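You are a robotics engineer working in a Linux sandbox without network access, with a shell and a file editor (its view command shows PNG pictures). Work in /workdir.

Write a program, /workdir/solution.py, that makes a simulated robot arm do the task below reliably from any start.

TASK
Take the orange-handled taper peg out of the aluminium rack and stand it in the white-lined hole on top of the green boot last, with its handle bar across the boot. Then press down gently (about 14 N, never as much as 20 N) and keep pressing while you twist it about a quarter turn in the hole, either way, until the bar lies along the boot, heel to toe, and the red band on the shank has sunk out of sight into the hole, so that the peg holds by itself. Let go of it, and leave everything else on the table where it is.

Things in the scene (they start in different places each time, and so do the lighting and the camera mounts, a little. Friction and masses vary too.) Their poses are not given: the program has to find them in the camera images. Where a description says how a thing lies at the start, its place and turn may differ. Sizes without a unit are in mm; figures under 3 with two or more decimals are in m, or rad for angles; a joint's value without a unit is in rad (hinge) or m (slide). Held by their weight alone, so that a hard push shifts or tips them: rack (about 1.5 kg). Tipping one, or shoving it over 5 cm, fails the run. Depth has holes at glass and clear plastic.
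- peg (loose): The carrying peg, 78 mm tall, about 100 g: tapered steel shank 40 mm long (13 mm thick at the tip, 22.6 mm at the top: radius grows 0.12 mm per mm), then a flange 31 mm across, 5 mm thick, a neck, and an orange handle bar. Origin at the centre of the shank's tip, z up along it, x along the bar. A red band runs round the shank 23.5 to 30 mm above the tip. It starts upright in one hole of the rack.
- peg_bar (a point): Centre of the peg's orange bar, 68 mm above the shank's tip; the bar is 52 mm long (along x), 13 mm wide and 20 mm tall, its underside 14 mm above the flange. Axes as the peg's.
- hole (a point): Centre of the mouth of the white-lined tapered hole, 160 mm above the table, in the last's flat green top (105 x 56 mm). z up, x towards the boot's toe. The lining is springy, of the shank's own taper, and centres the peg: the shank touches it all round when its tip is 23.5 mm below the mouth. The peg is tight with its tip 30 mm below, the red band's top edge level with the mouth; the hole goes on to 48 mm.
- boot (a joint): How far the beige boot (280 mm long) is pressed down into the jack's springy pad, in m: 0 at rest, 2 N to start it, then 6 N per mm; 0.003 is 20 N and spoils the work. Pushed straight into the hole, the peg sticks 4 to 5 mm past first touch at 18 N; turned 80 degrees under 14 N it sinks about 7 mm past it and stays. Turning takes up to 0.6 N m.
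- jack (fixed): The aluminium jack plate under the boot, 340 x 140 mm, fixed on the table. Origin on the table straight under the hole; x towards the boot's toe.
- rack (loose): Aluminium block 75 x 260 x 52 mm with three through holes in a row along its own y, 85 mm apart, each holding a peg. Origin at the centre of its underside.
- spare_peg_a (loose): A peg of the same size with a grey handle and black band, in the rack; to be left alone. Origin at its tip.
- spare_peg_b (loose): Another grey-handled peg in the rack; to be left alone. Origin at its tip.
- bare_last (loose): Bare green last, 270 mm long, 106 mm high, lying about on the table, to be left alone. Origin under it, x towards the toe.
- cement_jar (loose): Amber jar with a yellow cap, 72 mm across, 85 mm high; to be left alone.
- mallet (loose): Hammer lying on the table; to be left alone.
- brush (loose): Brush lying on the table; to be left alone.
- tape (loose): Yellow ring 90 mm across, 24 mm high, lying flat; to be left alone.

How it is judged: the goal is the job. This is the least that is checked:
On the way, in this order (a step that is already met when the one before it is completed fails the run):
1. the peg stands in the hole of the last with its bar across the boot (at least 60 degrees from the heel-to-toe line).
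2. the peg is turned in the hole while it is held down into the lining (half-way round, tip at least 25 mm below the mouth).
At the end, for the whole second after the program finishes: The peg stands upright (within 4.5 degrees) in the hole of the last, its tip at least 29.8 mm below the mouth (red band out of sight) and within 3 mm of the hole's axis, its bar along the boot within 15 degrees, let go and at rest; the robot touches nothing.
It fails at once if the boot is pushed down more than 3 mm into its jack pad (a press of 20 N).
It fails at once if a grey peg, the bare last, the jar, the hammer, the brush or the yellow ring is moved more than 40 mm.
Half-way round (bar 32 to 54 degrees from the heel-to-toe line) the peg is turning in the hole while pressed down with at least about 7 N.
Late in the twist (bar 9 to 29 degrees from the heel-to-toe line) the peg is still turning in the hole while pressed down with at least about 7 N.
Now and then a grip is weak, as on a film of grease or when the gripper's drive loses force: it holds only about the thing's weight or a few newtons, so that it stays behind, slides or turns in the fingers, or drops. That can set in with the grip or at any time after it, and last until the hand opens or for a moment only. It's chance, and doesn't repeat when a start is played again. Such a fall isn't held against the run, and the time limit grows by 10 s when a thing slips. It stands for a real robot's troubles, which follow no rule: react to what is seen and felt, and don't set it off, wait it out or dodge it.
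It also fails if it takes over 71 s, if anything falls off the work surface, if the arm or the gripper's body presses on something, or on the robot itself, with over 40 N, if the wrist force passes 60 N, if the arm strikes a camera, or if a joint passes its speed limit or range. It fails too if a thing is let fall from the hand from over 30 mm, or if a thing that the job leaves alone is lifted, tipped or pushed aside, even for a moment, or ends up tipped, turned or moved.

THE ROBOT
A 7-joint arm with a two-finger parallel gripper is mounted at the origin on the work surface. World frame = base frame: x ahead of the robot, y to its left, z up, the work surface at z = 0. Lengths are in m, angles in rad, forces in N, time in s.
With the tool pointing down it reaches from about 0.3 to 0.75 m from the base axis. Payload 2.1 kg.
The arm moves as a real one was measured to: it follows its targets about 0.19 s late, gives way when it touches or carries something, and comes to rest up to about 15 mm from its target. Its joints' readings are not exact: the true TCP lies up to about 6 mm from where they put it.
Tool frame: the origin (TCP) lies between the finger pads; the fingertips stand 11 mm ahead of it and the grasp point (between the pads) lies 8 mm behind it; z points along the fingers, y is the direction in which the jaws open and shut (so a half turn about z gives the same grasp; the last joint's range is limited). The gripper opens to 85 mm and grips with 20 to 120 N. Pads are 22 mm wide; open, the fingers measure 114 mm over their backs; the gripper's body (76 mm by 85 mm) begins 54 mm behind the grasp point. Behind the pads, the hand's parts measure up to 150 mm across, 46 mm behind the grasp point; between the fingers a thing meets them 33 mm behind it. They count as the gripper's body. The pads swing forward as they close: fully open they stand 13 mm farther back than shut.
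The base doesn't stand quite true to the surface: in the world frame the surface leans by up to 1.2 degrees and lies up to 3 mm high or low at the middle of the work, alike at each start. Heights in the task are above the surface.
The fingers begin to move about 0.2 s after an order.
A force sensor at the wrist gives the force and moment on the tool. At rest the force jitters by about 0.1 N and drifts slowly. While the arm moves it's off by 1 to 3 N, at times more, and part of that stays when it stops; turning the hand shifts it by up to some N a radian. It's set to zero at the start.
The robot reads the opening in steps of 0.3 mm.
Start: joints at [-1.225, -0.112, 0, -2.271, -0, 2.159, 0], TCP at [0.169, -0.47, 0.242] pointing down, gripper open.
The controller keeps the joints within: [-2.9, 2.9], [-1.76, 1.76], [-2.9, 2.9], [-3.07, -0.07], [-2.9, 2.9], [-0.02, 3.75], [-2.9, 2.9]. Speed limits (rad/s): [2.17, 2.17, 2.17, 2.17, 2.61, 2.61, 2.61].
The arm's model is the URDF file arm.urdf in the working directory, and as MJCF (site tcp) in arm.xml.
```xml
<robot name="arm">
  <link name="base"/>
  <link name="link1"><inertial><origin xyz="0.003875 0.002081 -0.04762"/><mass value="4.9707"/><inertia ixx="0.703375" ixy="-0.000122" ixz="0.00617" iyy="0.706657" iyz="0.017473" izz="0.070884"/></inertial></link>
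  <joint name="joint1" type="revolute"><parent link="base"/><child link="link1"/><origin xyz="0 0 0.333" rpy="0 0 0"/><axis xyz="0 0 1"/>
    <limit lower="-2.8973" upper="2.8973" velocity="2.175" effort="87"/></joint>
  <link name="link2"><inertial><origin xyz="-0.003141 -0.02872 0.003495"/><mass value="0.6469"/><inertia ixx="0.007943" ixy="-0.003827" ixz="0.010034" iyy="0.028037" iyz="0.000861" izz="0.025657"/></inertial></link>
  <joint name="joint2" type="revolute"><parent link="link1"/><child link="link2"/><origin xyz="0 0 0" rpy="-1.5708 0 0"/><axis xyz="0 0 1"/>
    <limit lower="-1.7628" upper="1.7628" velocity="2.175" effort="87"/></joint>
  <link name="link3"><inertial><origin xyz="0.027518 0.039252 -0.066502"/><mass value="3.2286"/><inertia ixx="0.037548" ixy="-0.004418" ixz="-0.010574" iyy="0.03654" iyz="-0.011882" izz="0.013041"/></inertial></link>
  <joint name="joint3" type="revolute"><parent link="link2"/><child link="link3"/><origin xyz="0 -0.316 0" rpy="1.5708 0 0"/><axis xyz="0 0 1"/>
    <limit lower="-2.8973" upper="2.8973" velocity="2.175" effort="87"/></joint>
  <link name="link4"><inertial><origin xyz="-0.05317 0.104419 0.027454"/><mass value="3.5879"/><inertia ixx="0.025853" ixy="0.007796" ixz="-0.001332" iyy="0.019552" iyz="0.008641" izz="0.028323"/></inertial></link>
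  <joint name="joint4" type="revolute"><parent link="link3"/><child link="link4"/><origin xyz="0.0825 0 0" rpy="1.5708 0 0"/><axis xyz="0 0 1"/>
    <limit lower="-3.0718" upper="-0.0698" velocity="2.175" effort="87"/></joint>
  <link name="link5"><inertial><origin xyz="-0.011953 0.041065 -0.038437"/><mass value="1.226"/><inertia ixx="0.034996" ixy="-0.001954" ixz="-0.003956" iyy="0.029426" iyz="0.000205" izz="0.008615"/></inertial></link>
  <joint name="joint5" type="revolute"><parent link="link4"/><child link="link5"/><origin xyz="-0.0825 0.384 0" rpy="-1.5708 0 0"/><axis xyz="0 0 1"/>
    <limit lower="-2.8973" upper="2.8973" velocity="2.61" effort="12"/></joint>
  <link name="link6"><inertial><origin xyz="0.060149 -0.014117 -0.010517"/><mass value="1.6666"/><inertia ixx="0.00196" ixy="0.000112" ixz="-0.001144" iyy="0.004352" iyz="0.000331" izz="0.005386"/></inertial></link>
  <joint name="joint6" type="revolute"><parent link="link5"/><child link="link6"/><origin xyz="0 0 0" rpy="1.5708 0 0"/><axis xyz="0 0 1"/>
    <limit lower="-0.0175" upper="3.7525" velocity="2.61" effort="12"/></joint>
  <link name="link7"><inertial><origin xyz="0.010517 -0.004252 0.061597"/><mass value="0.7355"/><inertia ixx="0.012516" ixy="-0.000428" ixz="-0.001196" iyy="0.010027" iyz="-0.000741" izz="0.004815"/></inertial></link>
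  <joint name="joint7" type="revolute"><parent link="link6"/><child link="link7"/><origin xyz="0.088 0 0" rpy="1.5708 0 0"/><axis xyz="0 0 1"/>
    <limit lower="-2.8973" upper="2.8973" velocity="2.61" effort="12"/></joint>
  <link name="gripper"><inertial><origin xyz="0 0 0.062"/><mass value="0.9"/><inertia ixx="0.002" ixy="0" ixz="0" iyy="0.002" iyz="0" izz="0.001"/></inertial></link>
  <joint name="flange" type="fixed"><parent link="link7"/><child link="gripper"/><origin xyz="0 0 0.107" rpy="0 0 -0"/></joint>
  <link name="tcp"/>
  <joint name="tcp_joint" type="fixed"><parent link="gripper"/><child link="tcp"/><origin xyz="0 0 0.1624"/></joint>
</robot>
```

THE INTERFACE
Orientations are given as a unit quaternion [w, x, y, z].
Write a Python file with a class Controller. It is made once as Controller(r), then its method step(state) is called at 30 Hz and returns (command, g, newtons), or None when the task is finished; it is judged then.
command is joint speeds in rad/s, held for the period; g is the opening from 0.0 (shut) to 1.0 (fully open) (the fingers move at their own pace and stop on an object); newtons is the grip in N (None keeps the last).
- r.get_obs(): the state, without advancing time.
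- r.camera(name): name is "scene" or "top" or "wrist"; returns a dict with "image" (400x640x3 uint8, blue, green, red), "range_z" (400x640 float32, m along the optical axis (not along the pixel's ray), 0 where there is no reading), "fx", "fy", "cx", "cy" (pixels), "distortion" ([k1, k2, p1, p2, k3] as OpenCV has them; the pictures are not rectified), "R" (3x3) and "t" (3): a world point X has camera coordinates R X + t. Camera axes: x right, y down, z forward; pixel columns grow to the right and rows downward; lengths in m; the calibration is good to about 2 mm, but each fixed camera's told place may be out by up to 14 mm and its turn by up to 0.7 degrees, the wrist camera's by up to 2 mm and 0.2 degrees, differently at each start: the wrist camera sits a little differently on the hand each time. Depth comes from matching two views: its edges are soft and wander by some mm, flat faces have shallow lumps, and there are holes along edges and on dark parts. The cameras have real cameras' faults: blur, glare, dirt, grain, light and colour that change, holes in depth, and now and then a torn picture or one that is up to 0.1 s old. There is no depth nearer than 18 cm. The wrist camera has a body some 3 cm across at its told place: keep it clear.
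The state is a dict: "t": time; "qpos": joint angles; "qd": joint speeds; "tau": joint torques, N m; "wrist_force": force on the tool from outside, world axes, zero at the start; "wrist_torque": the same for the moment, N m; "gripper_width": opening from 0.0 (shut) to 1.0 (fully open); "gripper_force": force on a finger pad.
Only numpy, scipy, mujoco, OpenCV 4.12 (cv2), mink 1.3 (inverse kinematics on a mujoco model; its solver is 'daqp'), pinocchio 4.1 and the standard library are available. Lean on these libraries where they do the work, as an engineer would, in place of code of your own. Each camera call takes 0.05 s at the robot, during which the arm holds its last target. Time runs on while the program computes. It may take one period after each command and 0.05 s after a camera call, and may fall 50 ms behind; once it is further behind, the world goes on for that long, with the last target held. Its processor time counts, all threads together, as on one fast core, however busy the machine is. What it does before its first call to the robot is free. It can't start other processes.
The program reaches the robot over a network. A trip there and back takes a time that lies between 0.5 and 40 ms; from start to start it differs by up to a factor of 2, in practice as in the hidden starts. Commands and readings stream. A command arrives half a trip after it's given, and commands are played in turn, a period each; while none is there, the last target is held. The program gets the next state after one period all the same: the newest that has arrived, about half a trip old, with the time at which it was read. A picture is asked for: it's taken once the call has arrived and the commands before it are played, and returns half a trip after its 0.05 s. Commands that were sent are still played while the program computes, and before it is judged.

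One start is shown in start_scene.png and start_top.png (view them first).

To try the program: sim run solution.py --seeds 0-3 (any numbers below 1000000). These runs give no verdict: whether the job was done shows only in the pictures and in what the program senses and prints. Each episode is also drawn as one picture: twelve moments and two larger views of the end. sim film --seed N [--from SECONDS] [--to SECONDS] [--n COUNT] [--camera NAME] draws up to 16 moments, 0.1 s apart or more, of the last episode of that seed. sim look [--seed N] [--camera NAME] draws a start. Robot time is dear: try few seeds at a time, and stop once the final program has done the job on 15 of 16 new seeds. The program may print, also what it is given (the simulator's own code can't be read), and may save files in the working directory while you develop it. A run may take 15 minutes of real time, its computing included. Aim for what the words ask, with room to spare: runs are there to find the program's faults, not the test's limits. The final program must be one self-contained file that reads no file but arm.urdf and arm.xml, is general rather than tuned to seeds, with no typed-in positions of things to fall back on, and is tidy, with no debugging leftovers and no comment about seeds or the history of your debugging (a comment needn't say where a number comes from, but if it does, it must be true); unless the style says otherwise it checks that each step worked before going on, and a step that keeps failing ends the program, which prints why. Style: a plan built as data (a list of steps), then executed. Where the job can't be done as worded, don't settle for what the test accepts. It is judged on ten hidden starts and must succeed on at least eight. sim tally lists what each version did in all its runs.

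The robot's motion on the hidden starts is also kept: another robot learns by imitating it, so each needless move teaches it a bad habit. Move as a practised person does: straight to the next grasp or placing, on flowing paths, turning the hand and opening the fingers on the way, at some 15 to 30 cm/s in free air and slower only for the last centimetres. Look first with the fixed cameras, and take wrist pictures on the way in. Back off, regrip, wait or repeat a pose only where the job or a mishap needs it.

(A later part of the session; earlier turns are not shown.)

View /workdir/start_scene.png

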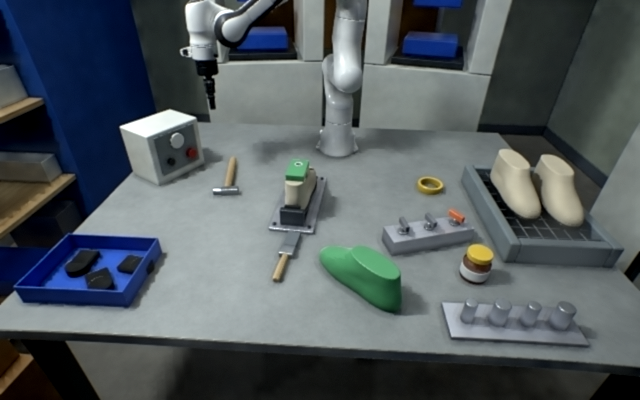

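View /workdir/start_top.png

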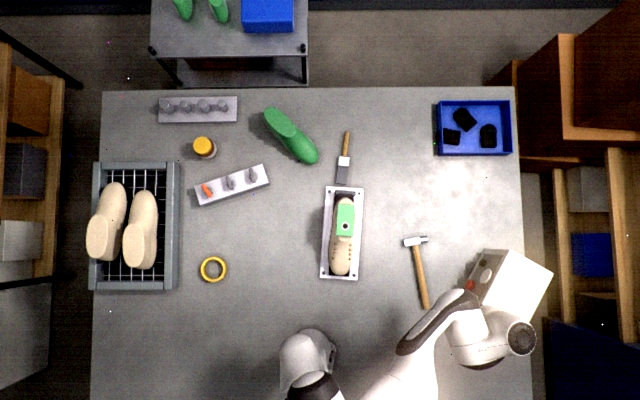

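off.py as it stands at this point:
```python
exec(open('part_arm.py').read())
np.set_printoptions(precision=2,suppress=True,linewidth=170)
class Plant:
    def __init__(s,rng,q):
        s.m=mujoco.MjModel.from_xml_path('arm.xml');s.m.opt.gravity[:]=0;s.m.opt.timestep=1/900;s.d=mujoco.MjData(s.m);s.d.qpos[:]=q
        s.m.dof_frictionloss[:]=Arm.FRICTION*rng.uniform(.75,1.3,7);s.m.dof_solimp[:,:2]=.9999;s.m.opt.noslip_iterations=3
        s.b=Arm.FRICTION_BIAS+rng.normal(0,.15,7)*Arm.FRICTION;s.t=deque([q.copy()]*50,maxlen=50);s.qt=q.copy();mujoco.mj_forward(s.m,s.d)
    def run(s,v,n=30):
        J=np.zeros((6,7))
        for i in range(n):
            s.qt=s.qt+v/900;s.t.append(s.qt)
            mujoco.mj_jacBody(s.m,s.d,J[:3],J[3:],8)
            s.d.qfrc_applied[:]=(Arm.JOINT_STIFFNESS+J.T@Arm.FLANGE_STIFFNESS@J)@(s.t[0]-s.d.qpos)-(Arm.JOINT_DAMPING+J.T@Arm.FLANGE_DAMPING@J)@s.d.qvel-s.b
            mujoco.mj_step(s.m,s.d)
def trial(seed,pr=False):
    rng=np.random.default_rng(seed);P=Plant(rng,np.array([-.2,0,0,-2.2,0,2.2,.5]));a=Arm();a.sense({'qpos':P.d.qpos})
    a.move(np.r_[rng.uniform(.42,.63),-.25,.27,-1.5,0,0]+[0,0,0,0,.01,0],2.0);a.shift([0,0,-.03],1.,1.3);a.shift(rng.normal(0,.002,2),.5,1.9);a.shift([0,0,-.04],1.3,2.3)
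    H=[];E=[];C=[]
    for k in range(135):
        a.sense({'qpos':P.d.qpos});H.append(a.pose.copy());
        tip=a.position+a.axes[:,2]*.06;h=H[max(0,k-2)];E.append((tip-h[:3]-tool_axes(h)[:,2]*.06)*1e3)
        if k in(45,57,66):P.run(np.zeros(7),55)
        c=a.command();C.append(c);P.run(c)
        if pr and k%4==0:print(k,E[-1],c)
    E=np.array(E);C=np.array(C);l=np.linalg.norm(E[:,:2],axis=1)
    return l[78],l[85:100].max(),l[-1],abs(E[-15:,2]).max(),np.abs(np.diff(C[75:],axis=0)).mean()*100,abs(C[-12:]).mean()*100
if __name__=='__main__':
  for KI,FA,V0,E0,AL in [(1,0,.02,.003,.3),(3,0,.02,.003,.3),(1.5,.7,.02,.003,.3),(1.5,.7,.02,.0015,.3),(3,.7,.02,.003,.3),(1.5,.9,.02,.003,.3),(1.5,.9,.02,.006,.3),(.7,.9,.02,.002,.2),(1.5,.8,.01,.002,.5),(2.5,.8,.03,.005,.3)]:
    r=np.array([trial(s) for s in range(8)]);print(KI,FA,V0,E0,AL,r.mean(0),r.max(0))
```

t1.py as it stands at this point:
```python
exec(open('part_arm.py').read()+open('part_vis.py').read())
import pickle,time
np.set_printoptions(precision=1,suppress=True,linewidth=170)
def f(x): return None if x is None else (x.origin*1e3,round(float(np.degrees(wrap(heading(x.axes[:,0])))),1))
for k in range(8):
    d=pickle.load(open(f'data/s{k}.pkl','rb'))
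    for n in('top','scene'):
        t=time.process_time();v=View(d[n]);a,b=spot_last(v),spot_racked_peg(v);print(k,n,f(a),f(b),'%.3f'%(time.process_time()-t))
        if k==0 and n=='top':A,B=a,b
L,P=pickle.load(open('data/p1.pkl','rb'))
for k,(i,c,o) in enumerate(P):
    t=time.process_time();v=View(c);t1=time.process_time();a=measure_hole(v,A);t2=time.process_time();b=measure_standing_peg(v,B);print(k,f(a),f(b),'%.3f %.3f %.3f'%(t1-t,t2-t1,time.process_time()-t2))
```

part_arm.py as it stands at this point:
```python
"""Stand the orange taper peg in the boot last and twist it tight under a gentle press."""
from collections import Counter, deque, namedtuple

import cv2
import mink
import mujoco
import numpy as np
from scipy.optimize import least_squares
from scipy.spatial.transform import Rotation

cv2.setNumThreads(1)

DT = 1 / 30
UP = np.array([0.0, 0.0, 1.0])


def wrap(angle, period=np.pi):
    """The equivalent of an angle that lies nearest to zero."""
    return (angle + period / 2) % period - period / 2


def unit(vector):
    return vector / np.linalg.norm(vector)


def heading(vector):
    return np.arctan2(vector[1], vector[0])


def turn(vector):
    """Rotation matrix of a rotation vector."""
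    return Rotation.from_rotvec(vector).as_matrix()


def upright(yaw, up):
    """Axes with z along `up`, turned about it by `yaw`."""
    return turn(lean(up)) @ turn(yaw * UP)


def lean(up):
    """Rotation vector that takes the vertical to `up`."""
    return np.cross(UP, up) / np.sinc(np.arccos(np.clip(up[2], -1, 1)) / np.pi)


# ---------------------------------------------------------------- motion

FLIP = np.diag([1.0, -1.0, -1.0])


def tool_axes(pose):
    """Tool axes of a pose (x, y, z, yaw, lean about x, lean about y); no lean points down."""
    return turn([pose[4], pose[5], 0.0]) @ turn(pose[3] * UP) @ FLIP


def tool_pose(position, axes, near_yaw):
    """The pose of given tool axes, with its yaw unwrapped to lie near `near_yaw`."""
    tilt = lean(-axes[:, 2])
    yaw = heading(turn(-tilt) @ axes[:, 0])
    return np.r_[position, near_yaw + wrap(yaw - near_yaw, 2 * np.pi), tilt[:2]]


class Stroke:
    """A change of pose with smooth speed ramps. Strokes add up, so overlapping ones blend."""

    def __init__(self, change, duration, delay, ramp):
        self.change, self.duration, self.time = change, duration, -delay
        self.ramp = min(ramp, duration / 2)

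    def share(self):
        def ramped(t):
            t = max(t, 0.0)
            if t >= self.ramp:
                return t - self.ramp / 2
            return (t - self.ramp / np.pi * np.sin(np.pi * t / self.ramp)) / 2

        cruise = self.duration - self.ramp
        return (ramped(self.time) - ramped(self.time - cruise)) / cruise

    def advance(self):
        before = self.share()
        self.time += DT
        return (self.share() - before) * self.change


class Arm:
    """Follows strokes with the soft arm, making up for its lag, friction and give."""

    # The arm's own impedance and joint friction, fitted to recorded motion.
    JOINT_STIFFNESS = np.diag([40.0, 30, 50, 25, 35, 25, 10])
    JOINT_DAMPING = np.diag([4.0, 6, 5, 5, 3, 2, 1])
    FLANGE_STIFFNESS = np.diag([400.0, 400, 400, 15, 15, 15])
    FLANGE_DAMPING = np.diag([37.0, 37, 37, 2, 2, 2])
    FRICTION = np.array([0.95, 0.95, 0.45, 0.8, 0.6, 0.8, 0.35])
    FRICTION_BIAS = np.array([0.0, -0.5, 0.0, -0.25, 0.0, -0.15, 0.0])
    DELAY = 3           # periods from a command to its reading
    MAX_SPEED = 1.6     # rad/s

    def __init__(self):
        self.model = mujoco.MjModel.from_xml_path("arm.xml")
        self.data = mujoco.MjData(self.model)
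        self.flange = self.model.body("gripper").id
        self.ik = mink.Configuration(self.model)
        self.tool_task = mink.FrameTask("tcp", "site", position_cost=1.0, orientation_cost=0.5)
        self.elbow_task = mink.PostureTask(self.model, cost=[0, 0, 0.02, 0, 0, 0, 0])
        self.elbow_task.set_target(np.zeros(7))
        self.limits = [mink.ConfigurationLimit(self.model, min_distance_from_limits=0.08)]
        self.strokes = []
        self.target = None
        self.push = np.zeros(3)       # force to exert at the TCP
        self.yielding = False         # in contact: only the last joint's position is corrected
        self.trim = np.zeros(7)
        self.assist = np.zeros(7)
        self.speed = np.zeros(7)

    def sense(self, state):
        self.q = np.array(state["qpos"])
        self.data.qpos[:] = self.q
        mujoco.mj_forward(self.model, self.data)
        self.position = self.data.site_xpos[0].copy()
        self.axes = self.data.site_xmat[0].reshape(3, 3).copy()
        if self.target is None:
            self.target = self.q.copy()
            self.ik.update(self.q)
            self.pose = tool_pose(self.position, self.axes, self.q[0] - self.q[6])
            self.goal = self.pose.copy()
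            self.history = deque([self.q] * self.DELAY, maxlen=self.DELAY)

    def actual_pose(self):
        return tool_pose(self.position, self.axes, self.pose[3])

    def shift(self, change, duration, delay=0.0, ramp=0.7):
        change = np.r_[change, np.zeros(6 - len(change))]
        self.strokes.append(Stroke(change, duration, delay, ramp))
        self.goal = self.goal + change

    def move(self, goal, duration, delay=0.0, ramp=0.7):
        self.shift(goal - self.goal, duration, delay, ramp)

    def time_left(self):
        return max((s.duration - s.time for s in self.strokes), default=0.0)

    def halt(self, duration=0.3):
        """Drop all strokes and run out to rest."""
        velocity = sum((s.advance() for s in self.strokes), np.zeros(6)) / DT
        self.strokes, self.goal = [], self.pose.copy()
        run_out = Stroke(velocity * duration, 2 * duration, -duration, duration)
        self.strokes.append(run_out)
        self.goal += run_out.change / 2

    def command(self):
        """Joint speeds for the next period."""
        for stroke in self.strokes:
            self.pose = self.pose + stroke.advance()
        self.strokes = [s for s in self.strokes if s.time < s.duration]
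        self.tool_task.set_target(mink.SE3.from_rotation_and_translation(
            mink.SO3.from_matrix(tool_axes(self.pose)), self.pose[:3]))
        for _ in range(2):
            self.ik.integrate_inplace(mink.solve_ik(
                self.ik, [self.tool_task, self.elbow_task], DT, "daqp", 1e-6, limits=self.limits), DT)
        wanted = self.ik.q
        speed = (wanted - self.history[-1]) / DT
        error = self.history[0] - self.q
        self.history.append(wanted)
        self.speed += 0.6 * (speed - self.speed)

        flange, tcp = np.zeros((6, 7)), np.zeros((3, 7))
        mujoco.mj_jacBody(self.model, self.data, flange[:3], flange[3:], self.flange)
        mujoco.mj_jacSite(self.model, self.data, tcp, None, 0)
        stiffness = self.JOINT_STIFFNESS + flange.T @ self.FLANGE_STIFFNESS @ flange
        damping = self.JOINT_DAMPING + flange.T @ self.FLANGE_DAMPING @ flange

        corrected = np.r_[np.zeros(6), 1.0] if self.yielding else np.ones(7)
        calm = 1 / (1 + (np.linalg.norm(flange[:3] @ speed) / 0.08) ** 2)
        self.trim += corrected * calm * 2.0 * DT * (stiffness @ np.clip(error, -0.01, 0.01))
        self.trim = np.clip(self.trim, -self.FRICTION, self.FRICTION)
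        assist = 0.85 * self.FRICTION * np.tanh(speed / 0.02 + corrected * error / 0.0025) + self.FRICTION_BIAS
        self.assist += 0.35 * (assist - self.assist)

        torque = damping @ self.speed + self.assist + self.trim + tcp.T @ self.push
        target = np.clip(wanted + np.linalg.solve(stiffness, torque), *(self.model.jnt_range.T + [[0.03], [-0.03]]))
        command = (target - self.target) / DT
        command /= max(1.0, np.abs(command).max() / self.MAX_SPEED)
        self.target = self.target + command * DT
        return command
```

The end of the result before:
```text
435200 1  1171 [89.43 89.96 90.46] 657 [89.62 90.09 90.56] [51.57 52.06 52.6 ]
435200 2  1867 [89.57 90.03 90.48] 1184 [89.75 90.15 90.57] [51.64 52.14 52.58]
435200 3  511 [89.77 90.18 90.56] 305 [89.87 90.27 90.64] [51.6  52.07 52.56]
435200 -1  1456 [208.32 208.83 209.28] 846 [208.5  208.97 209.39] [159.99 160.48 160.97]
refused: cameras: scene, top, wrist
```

```bash
cd /workdir; cat > exp.py <<'E'

_B2=Controller
class Controller(_B2):
    def twist(s):
        s.look()
        g=super().twist()
        for k,_ in enumerate(g):
            if k==45: s.look()
            yield
        s.look()
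    def release(s):
        g=super().release()
        for k,_ in enumerate(g):
            if k==11:
                yield from s.wait(.4); s.look()
            if k==24: s.look()
            yield
        arm=s.arm;x=s.hole.axes[:,0];y=s.hole.axes[:,1]
        # side view of the shank
        ax=turn(x*0)@turn(y*np.radians(-42))@s.hole.axes@FLIP
        d=ax@np.array([.3055,0,.9522]);C=s.hole.origin-d*.215
        arm.move(tool_pose(C-ax@np.array([-.0779,.0015,-.1327]),ax,arm.goal[3]),2.5)
        print(arm.goal,s.hole.origin)
        yield from s.until(); yield from s.wait(.5); s.look(); s.look()
E
python - <<'E'
import numpy as np
from scipy.spatial.transform import Rotation as R
ax=R.from_rotvec([0,np.radians(-42),0]).as_matrix()@np.diag([1,-1,-1]);d=ax@[.3055,0,.9522];C=-d*.215;print(d,C,C-ax@[-.0779,.0015,-.1327])
E
```

```text
[ 0.86417691  0.         -0.5032031 ] [-0.18579804 -0.          0.10818867] [-0.03911342  0.0015      0.06169862]
```

```bash
cd /workdir; cat dev.py exp.py > dev2.py; sim run dev2.py --seeds 0 | tee o.txt; cat > t3.py <<'E'
import pickle,sys,cv2,numpy as np
L,P=pickle.load(open(f'data/r{sys.argv[1]}.pkl','rb'))
print([(i,round(p[1],1),p[-1]) for i,p in enumerate(P)])
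a=[cv2.resize(P[i][2]['image'][190:400,290:380],None,fx=3,fy=3,interpolation=cv2.INTER_CUBIC) for i in (4,9,10,11,12,13)]
a=np.hstack(a);b=np.hstack([P[-1][2]['image'],cv2.resize(P[-1][2]['image'][165:215,285:365],(640,400),interpolation=cv2.INTER_CUBIC)])
cv2.imwrite('m.png',np.vstack([a,np.pad(b,((0,0),(0,a.shape[1]-1280),(0,0)))]))
for i in (4,5,8,9,10,11,12,13):
    f=P[i][2]['image'].astype(float);w=(f[...,2]-f[...,0])[:,328:342].mean(1)
    print(i,np.round(w[214:240:1]).astype(int),np.round(w[360:372]).astype(int))
E
python t3.py $(grep -oP 'log \K\d+' o.txt)
```

View /workdir/m.png

```text
seed 0: ran (23.07 s)
  peaks (forces smoothed over 0.04 s; joint_speed as a share of its limit): {'wrist_N': 14.34, 'joint_speed': 0.61}
  printed:
    held [-1.15857099 -1.37617349 62.06839399] 0.3190554148114932
    hole None
    hole [ 493.60255871 -233.21963437  164.97098864]
    hole [ 494.0075881  -232.74381844  165.11044647]
    sunk 0.029215440315082608
    [ 0.45864011 -0.21661698  0.22698044 -0.37386896 -0.27389827 -0.67486303] [ 0.49400759 -0.23274382  0.16511045]
    log 435200
seed 0 drawn, picture: /workdir/pics/film_11_0.png
1 run
[(0, 0.0, 'survey'), (1, 3.1, 'reach'), (2, 3.7, 'reach'), (3, 4.4, 'reach'), (4, 5.5, 'grip'), (5, 6.6, 'carry'), (6, 8.3, 'carry'), (7, 8.8, 'carry'), (8, 9.5, 'carry'), (9, 11.4, 'twist'), (10, 12.9, 'twist'), (11, 16.1, 'twist'), (12, 16.9, 'release'), (13, 17.4, 'release'), (14, 18.6, 'release'), (15, 21.7, 'release'), (16, 21.7, 'release')]
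4 [ 16  16  16  19  26  38  56  74  88  96  99 102 103 106 108 110 113 115
 118 120 123 127 130 131 129 123] [83 84 84 84 78 65 45 25 11  5  3  3]
5 [  8   8   8  12  21  40  65  91 112 124 129 131 132 133 133 134 135 136
 136 137 138 138 138 135 130 120] [88 88 88 84 74 57 35 17  7  5  5  5]
8 [ -3  -3  -1   3  12  30  56  84 106 118 124 125 127 127 128 128 129 130
 131 132 133 135 137 137 135 130] [100 101 101 100  93  77  56  34  20  12  10  10]
9 [ -4  -2   2   8  17  34  45  87 107 118 122 124 125 125 126 128 129 130
 131 132 135 136 138 139 138 133] [ 98  99 100  98  91  75  52  29  14   6   3   3]
10 [ -6  -6  -4   1   9  26  50  78 102 115 120 123 124 125 126 128 129 130
 132 133 134 136 137 137 136 131] [100 101 102  98  86  63  36  16  10   8   7   6]
11 [ -9 -10  -9  -6   3  22  50  81 103 114 118 119 120 121 122 122 123 123
 125 125 127 129 130 131 129 123] [77 76 76 74 69 56 37 17  2 -6 -8 -8]
12 [-10 -10 -10  -5   6  28  58  86 106 116 120 120 120 121 121 121 123 124
 125 126 128 130 131 131 130 124] [79 80 81 79 73 58 38 17  3 -4 -6 -5]
13 [-11 -10  -8   1  19  47  77  99 112 118 120 121 121 122 123 124 124 126
 126 127 128 129 131 130 127 120] [102 102 102  99  91  75  52  26   8  -3  -6  -6]
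```

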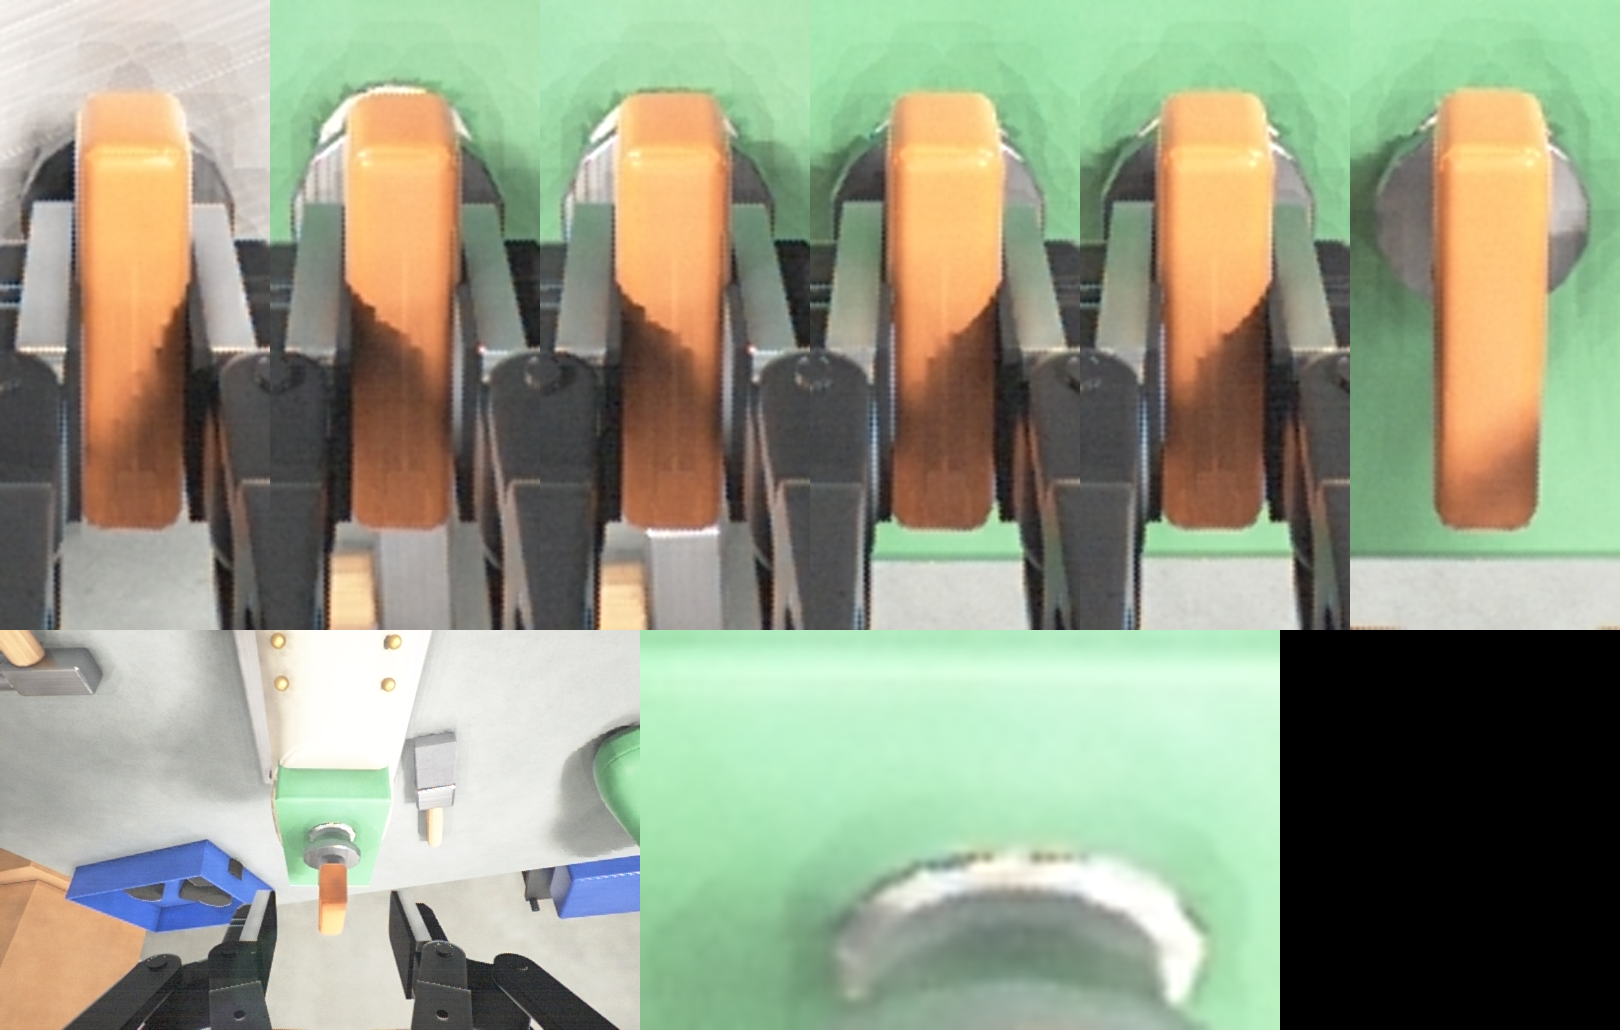

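```bash
cd /workdir; cat > t4.py <<'E'
exec(open('part_arm.py').read()+open('part_vis.py').read())
import pickle
np.set_printoptions(precision=2,suppress=True,linewidth=170)
for k,n in((5,'top'),(1,'top'),(2,'scene'),(4,'scene'),(6,'scene')):
    view=View(pickle.load(open(f'data/s{k}.pkl','rb'))[n]);print(k,n)
    for blob in blobs(view.orange_mask(), 6):
        px=pixels_of(blob);o=view.at_height(px,.085);c=o.mean(0)
        if not in_reach(c):continue
        ar=view.height(view.cloud[np.linalg.norm((view.cloud-c)[:,:2],axis=1)<.045]);h=view.height(view.points(blob))
        print('  ',len(px),c,np.array(rectangle(o)[1:3])*1e3,len(ar),np.mean(abs(ar-.057)<.02).round(2),np.median(h).round(3),np.median(view.image[blob],0),np.median((view.red-view.green)[blob]))
E
python t4.py 2>/dev/null
python - <<'E'
s=open('/workdir/part_arm.py').read()
s=s.replace('''        self.speed += 0.6 * (speed - self.speed)
''','''        acceleration = 0.6 * (speed - self.speed) / DT
        self.speed += acceleration * DT
        inertial = np.zeros(7)
        mujoco.mj_mulM(self.model, self.data, inertial, acceleration)
''').replace("torque = damping @ self.speed +","torque = MM * inertial + DD * damping @ self.speed +")
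open('/workdir/arm_try.py','w').write(s)
o=open('/workdir/off.py').read().replace('part_arm','arm_try').replace('[q.copy()]*50,maxlen=50','[q.copy()]*62,maxlen=62')
o=o[:o.index("if __name__")]+'''
def lift(seed):
    rng=np.random.default_rng(seed);P=Plant(rng,np.array([-.2,0,0,-2.2,0,2.2,.5]));a=Arm();a.sense({'qpos':P.d.qpos});a.shift([0,0,.08],1.1);H=[];E=[];C=[]
    for k in range(60):
        a.sense({'qpos':P.d.qpos});H.append(a.pose.copy());E.append((a.position-H[max(0,k-2)][:3])*1e3);C.append(a.command());P.run(C[-1])
    E=np.array(E);return E[:,2].min(),E[:,2].max(),abs(E[:,:2]).max(),abs(np.diff(C,axis=0)).max(),abs(np.array(C)).max()
for MM,DD in((0,1),(.5,1),(1,1),(0,.8),(.5,.9),(0,.5)):
    r=np.array([trial(s) for s in range(8)]);print(MM,DD,r.mean(0),r.max(0),lift(0))
'''
open('/workdir/off2.py','w').write(o)
E
python off2.py | sed 's/np.float64//g'
```

```text
5 top
   27959 [0.25 0.46 0.09] [791.18 729.65] 17 0.29 0.002 [255. 255. 255.] 15.37619
   1782 [ 0.25 -0.72  0.07] [225.21 159.48] 14 0.0 0.199 [255. 255. 255.] 15.37619
   948 [ 0.53 -0.23  0.08] [244.56  82.92] 16 0.25 0.089 [255. 255. 255.] 15.37619
   595 [ 0.31 -0.37  0.08] [245.47  49.56] 14 0.0 0.017 [225. 255. 255.] 18.957016
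   463 [ 0.14 -0.42  0.08] [238.01  37.65] 37 0.0 0.559 [255. 255. 255.] 15.37619
   170 [ 0.79 -0.14  0.08] [113.56  24.1 ] 11 0.0 0.013 [212.  228.5 251. ] 19.775711
   147 [0.71 0.34 0.08] [83.75 70.54] 14 0.0 0.02 [223. 226. 243.] 17.700012
   140 [0.52 0.49 0.08] [131.11  14.43] 17 0.47 0.076 [255. 255. 255.] 15.37619
   132 [ 0.22 -0.55  0.07] [41.31 39.99] 24 0.08 0.09 [ 82.   66.  189.5] 106.76616
   131 [ 0.17 -0.62  0.07] [60.09 32.54] 13 0.0 0.201 [255. 255. 255.] 15.37619
   70 [ 0.25 -0.61  0.07] [47.72 19.41] 30 0.07 0.144 [255. 255. 255.] 15.37619
   64 [ 0.48 -0.16  0.08] [67.32 17.54] 15 0.13 0.009 [255. 255. 255.] 15.37619
   18 [ 0.69 -0.21  0.08] [45.45  4.65] 14 0.07 0.011 [255. 255. 255.] 13.223999
   14 [ 0.44 -0.16  0.08] [25.42  7.67] 13 0.0 0.014 [255. 255. 255.] 14.300079
   12 [ 0.42 -0.25  0.08] [24.64  5.96] 11 0.09 0.01 [255. 255. 255.] 14.269943
   10 [ 0.71 -0.29  0.08] [21.76  5.38] 6 0.5 0.125 [247.5 255.  255. ] 14.251396
   9 [ 0.63 -0.2   0.08] [25.5   3.45] 15 0.07 0.008 [255. 255. 255.] 13.223999
   8 [ 0.44 -0.27  0.08] [11.17  7.75] 12 0.17 0.009 [255. 255. 255.] 14.239807
1 top
   620 [0.39 0.58 0.09] [186.17  84.7 ] 24 0.04 0.137 [159. 172. 187.] 15.4405365
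   327 [ 0.3  -0.43  0.07] [207.88  33.9 ] 13 0.0 0.015 [132. 161. 189.] 26.76358
   148 [ 0.21 -0.54  0.07] [45.08 43.58] 24 0.12 0.094 [ 73.  65. 174.] 101.907486
   61 [0.65 0.38 0.08] [71.97 33.52] 12 0.0 0.01 [143. 164. 195.] 23.675476
   46 [ 0.77 -0.11  0.07] [86.76  7.1 ] 13 0.0 0.002 [145. 157. 174.] 16.984573
   34 [ 0.32 -0.33  0.07] [62.85  8.61] 10 0.1 0.088 [157. 173. 188.] 15.440521
   32 [ 0.78 -0.09  0.07] [64.19  3.65] 11 0.0 0.007 [178.  189.5 204. ] 17.499268
   32 [0.42 0.34 0.09] [43.3  11.98] 13 0.77 0.074 [174.  207.5 249.5] 30.366371
2 scene
   3740 [0.37 0.71 0.1 ] [479.25 243.26] 4 0.0 0.135 [201. 227. 211.] 25.991898
   887 [ 0.43 -0.13  0.08] [261.06 133.11] 20 0.2 0.087 [162. 185. 171.] 19.318298
   401 [0.71 0.39 0.09] [105.41  62.88] 26 0.08 0.08 [ 74. 131. 136.] 28.97316
   311 [ 0.43 -0.35  0.08] [214.62  32.28] 11 0.0 0.017 [119. 154. 160.] 34.57589
   196 [0.6  0.25 0.09] [75.9  42.03] 30 0.4 0.074 [102.  127.5 139. ] 49.353752
   183 [0.35 0.36 0.09] [110.91  83.09] 9 0.0 0.016 [116. 178. 174.] 27.602463
   90 [ 0.23 -0.54  0.07] [84.83 36.97] 28 0.14 0.081 [65.  64.5 99. ] 46.912193
4 scene
   4151 [0.35 0.68 0.11] [480.05 270.32] 6 0.0 0.136 [158. 172. 171.] 21.18747
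   684 [0.69 0.05 0.1 ] [118.48 108.93] 17 0.59 0.054 [255. 255. 255.] 32.94159
   579 [ 0.59 -0.17  0.1 ] [282.38  63.83] 30 0.13 0.013 [255. 255. 255.] 33.12523
   492 [0.72 0.37 0.1 ] [113.99  64.14] 24 0.08 0.082 [ 95.5 141.  143. ] 26.555283
   435 [ 0.4  -0.38  0.1 ] [235.48  47.33] 8 0.0 0.015 [189. 197. 194.] 29.51886
   262 [0.36 0.29 0.1 ] [92.99 88.29] 8 0.0 0.016 [147.  186.  179.5] 24.98584
   150 [ 0.5  -0.31  0.1 ] [152.85  25.26] 16 0.06 0.013 [255. 255. 255.] 29.769302
   107 [ 0.22 -0.56  0.1 ] [100.74  40.14] 33 0.12 0.085 [38. 37. 74.] 44.24488
   38 [0.74 0.17 0.1 ] [22.39 18.91] 29 0.21 0.053 [255. 247. 237.] 21.13736
   19 [ 0.71 -0.21  0.1 ] [23.12  7.95] 17 0.0 0.012 [255. 246. 237.] 21.32103
   12 [ 0.28 -0.75  0.1 ] [27.23 13.1 ] 19 0.16 0.089 [69.5 82.  84. ] 12.20491
   10 [ 0.42 -0.32  0.1 ] [20.78  6.56] 4 0.0 0.093 [181. 186. 177.] 13.7159195
6 scene
   3786 [0.37 0.68 0.1 ] [460.57 260.38] 4 0.0 0.136 [140. 158. 170.] 16.533295
   353 [ 0.4  -0.37  0.09] [211.57  38.3 ] 9 0.0 0.015 [174. 195. 214.] 21.634293
   127 [0.47 0.36 0.1 ] [101.69  29.99] 11 0.82 0.064 [132. 151. 183.] 32.19638
   113 [ 0.25 -0.55  0.08] [98.24 39.32] 31 0.19 0.083 [37. 33. 85.] 50.92009
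   76 [ 0.3  -0.75  0.08] [106.49  22.44] 14 0.14 0.102 [56. 68. 80.] 15.25803
   49 [ 0.38 -0.21  0.09] [48.4  23.67] 7 0.43 0.085 [159. 178. 186.] 13.892761
   40 [0.36 0.36 0.1 ] [57.43 37.89] 5 0.0 0.013 [181.  218.5 227.5] 15.228027
   7 [0.4  0.33 0.1 ] [25.4   5.06] 0 nan 0.002 [ 92. 129. 140.] 14.342842
0 1 [1.2  0.93 0.47 0.81 0.36 0.15] [2.16 1.39 0.71 1.18 0.4  0.23] ((-8.047744082846004), (8.474649519697564), (3.508126181939075), (0.1356822503227484), (0.4124380579343345))
0.5 1 [0.9  0.84 0.31 0.62 0.29 0.16] [1.71 1.32 0.57 1.1  0.32 0.21] ((-5.874467583076193), (5.712026970979), (3.452852294812403), (0.11192998752795447), (0.4013935644296751))
1 1 [0.79 0.85 0.29 0.17 0.24 0.15] [1.44 1.47 0.49 0.35 0.27 0.17] ((-3.9044187689754315), (3.0405862042545695), (3.410862616542887), (0.10011069061635514), (0.39061355490134897))
0 0.8 [0.96 0.79 0.47 0.79 0.38 0.18] [1.71 1.57 0.75 1.55 0.45 0.28] ((-9.576825586476739), (7.3559390024064975), (3.4865392099840964), (0.11169669468399146), (0.4011548279424426))
0.5 0.9 [0.87 0.81 0.31 0.74 0.3  0.17] [1.49 1.28 0.46 1.28 0.36 0.23] ((-6.516413575569091), (4.976108521242917), (3.442672928032353), (0.09434890637159743), (0.39436763671224284))
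0 0.5 [1.   0.83 0.43 0.95 0.43 0.29] [2.07 1.33 0.65 2.4  0.54 0.42] ((-12.39288884585088), (6.808252500406842), (3.4133872251769226), (0.11360887629301875), (0.3847874913608118))
```

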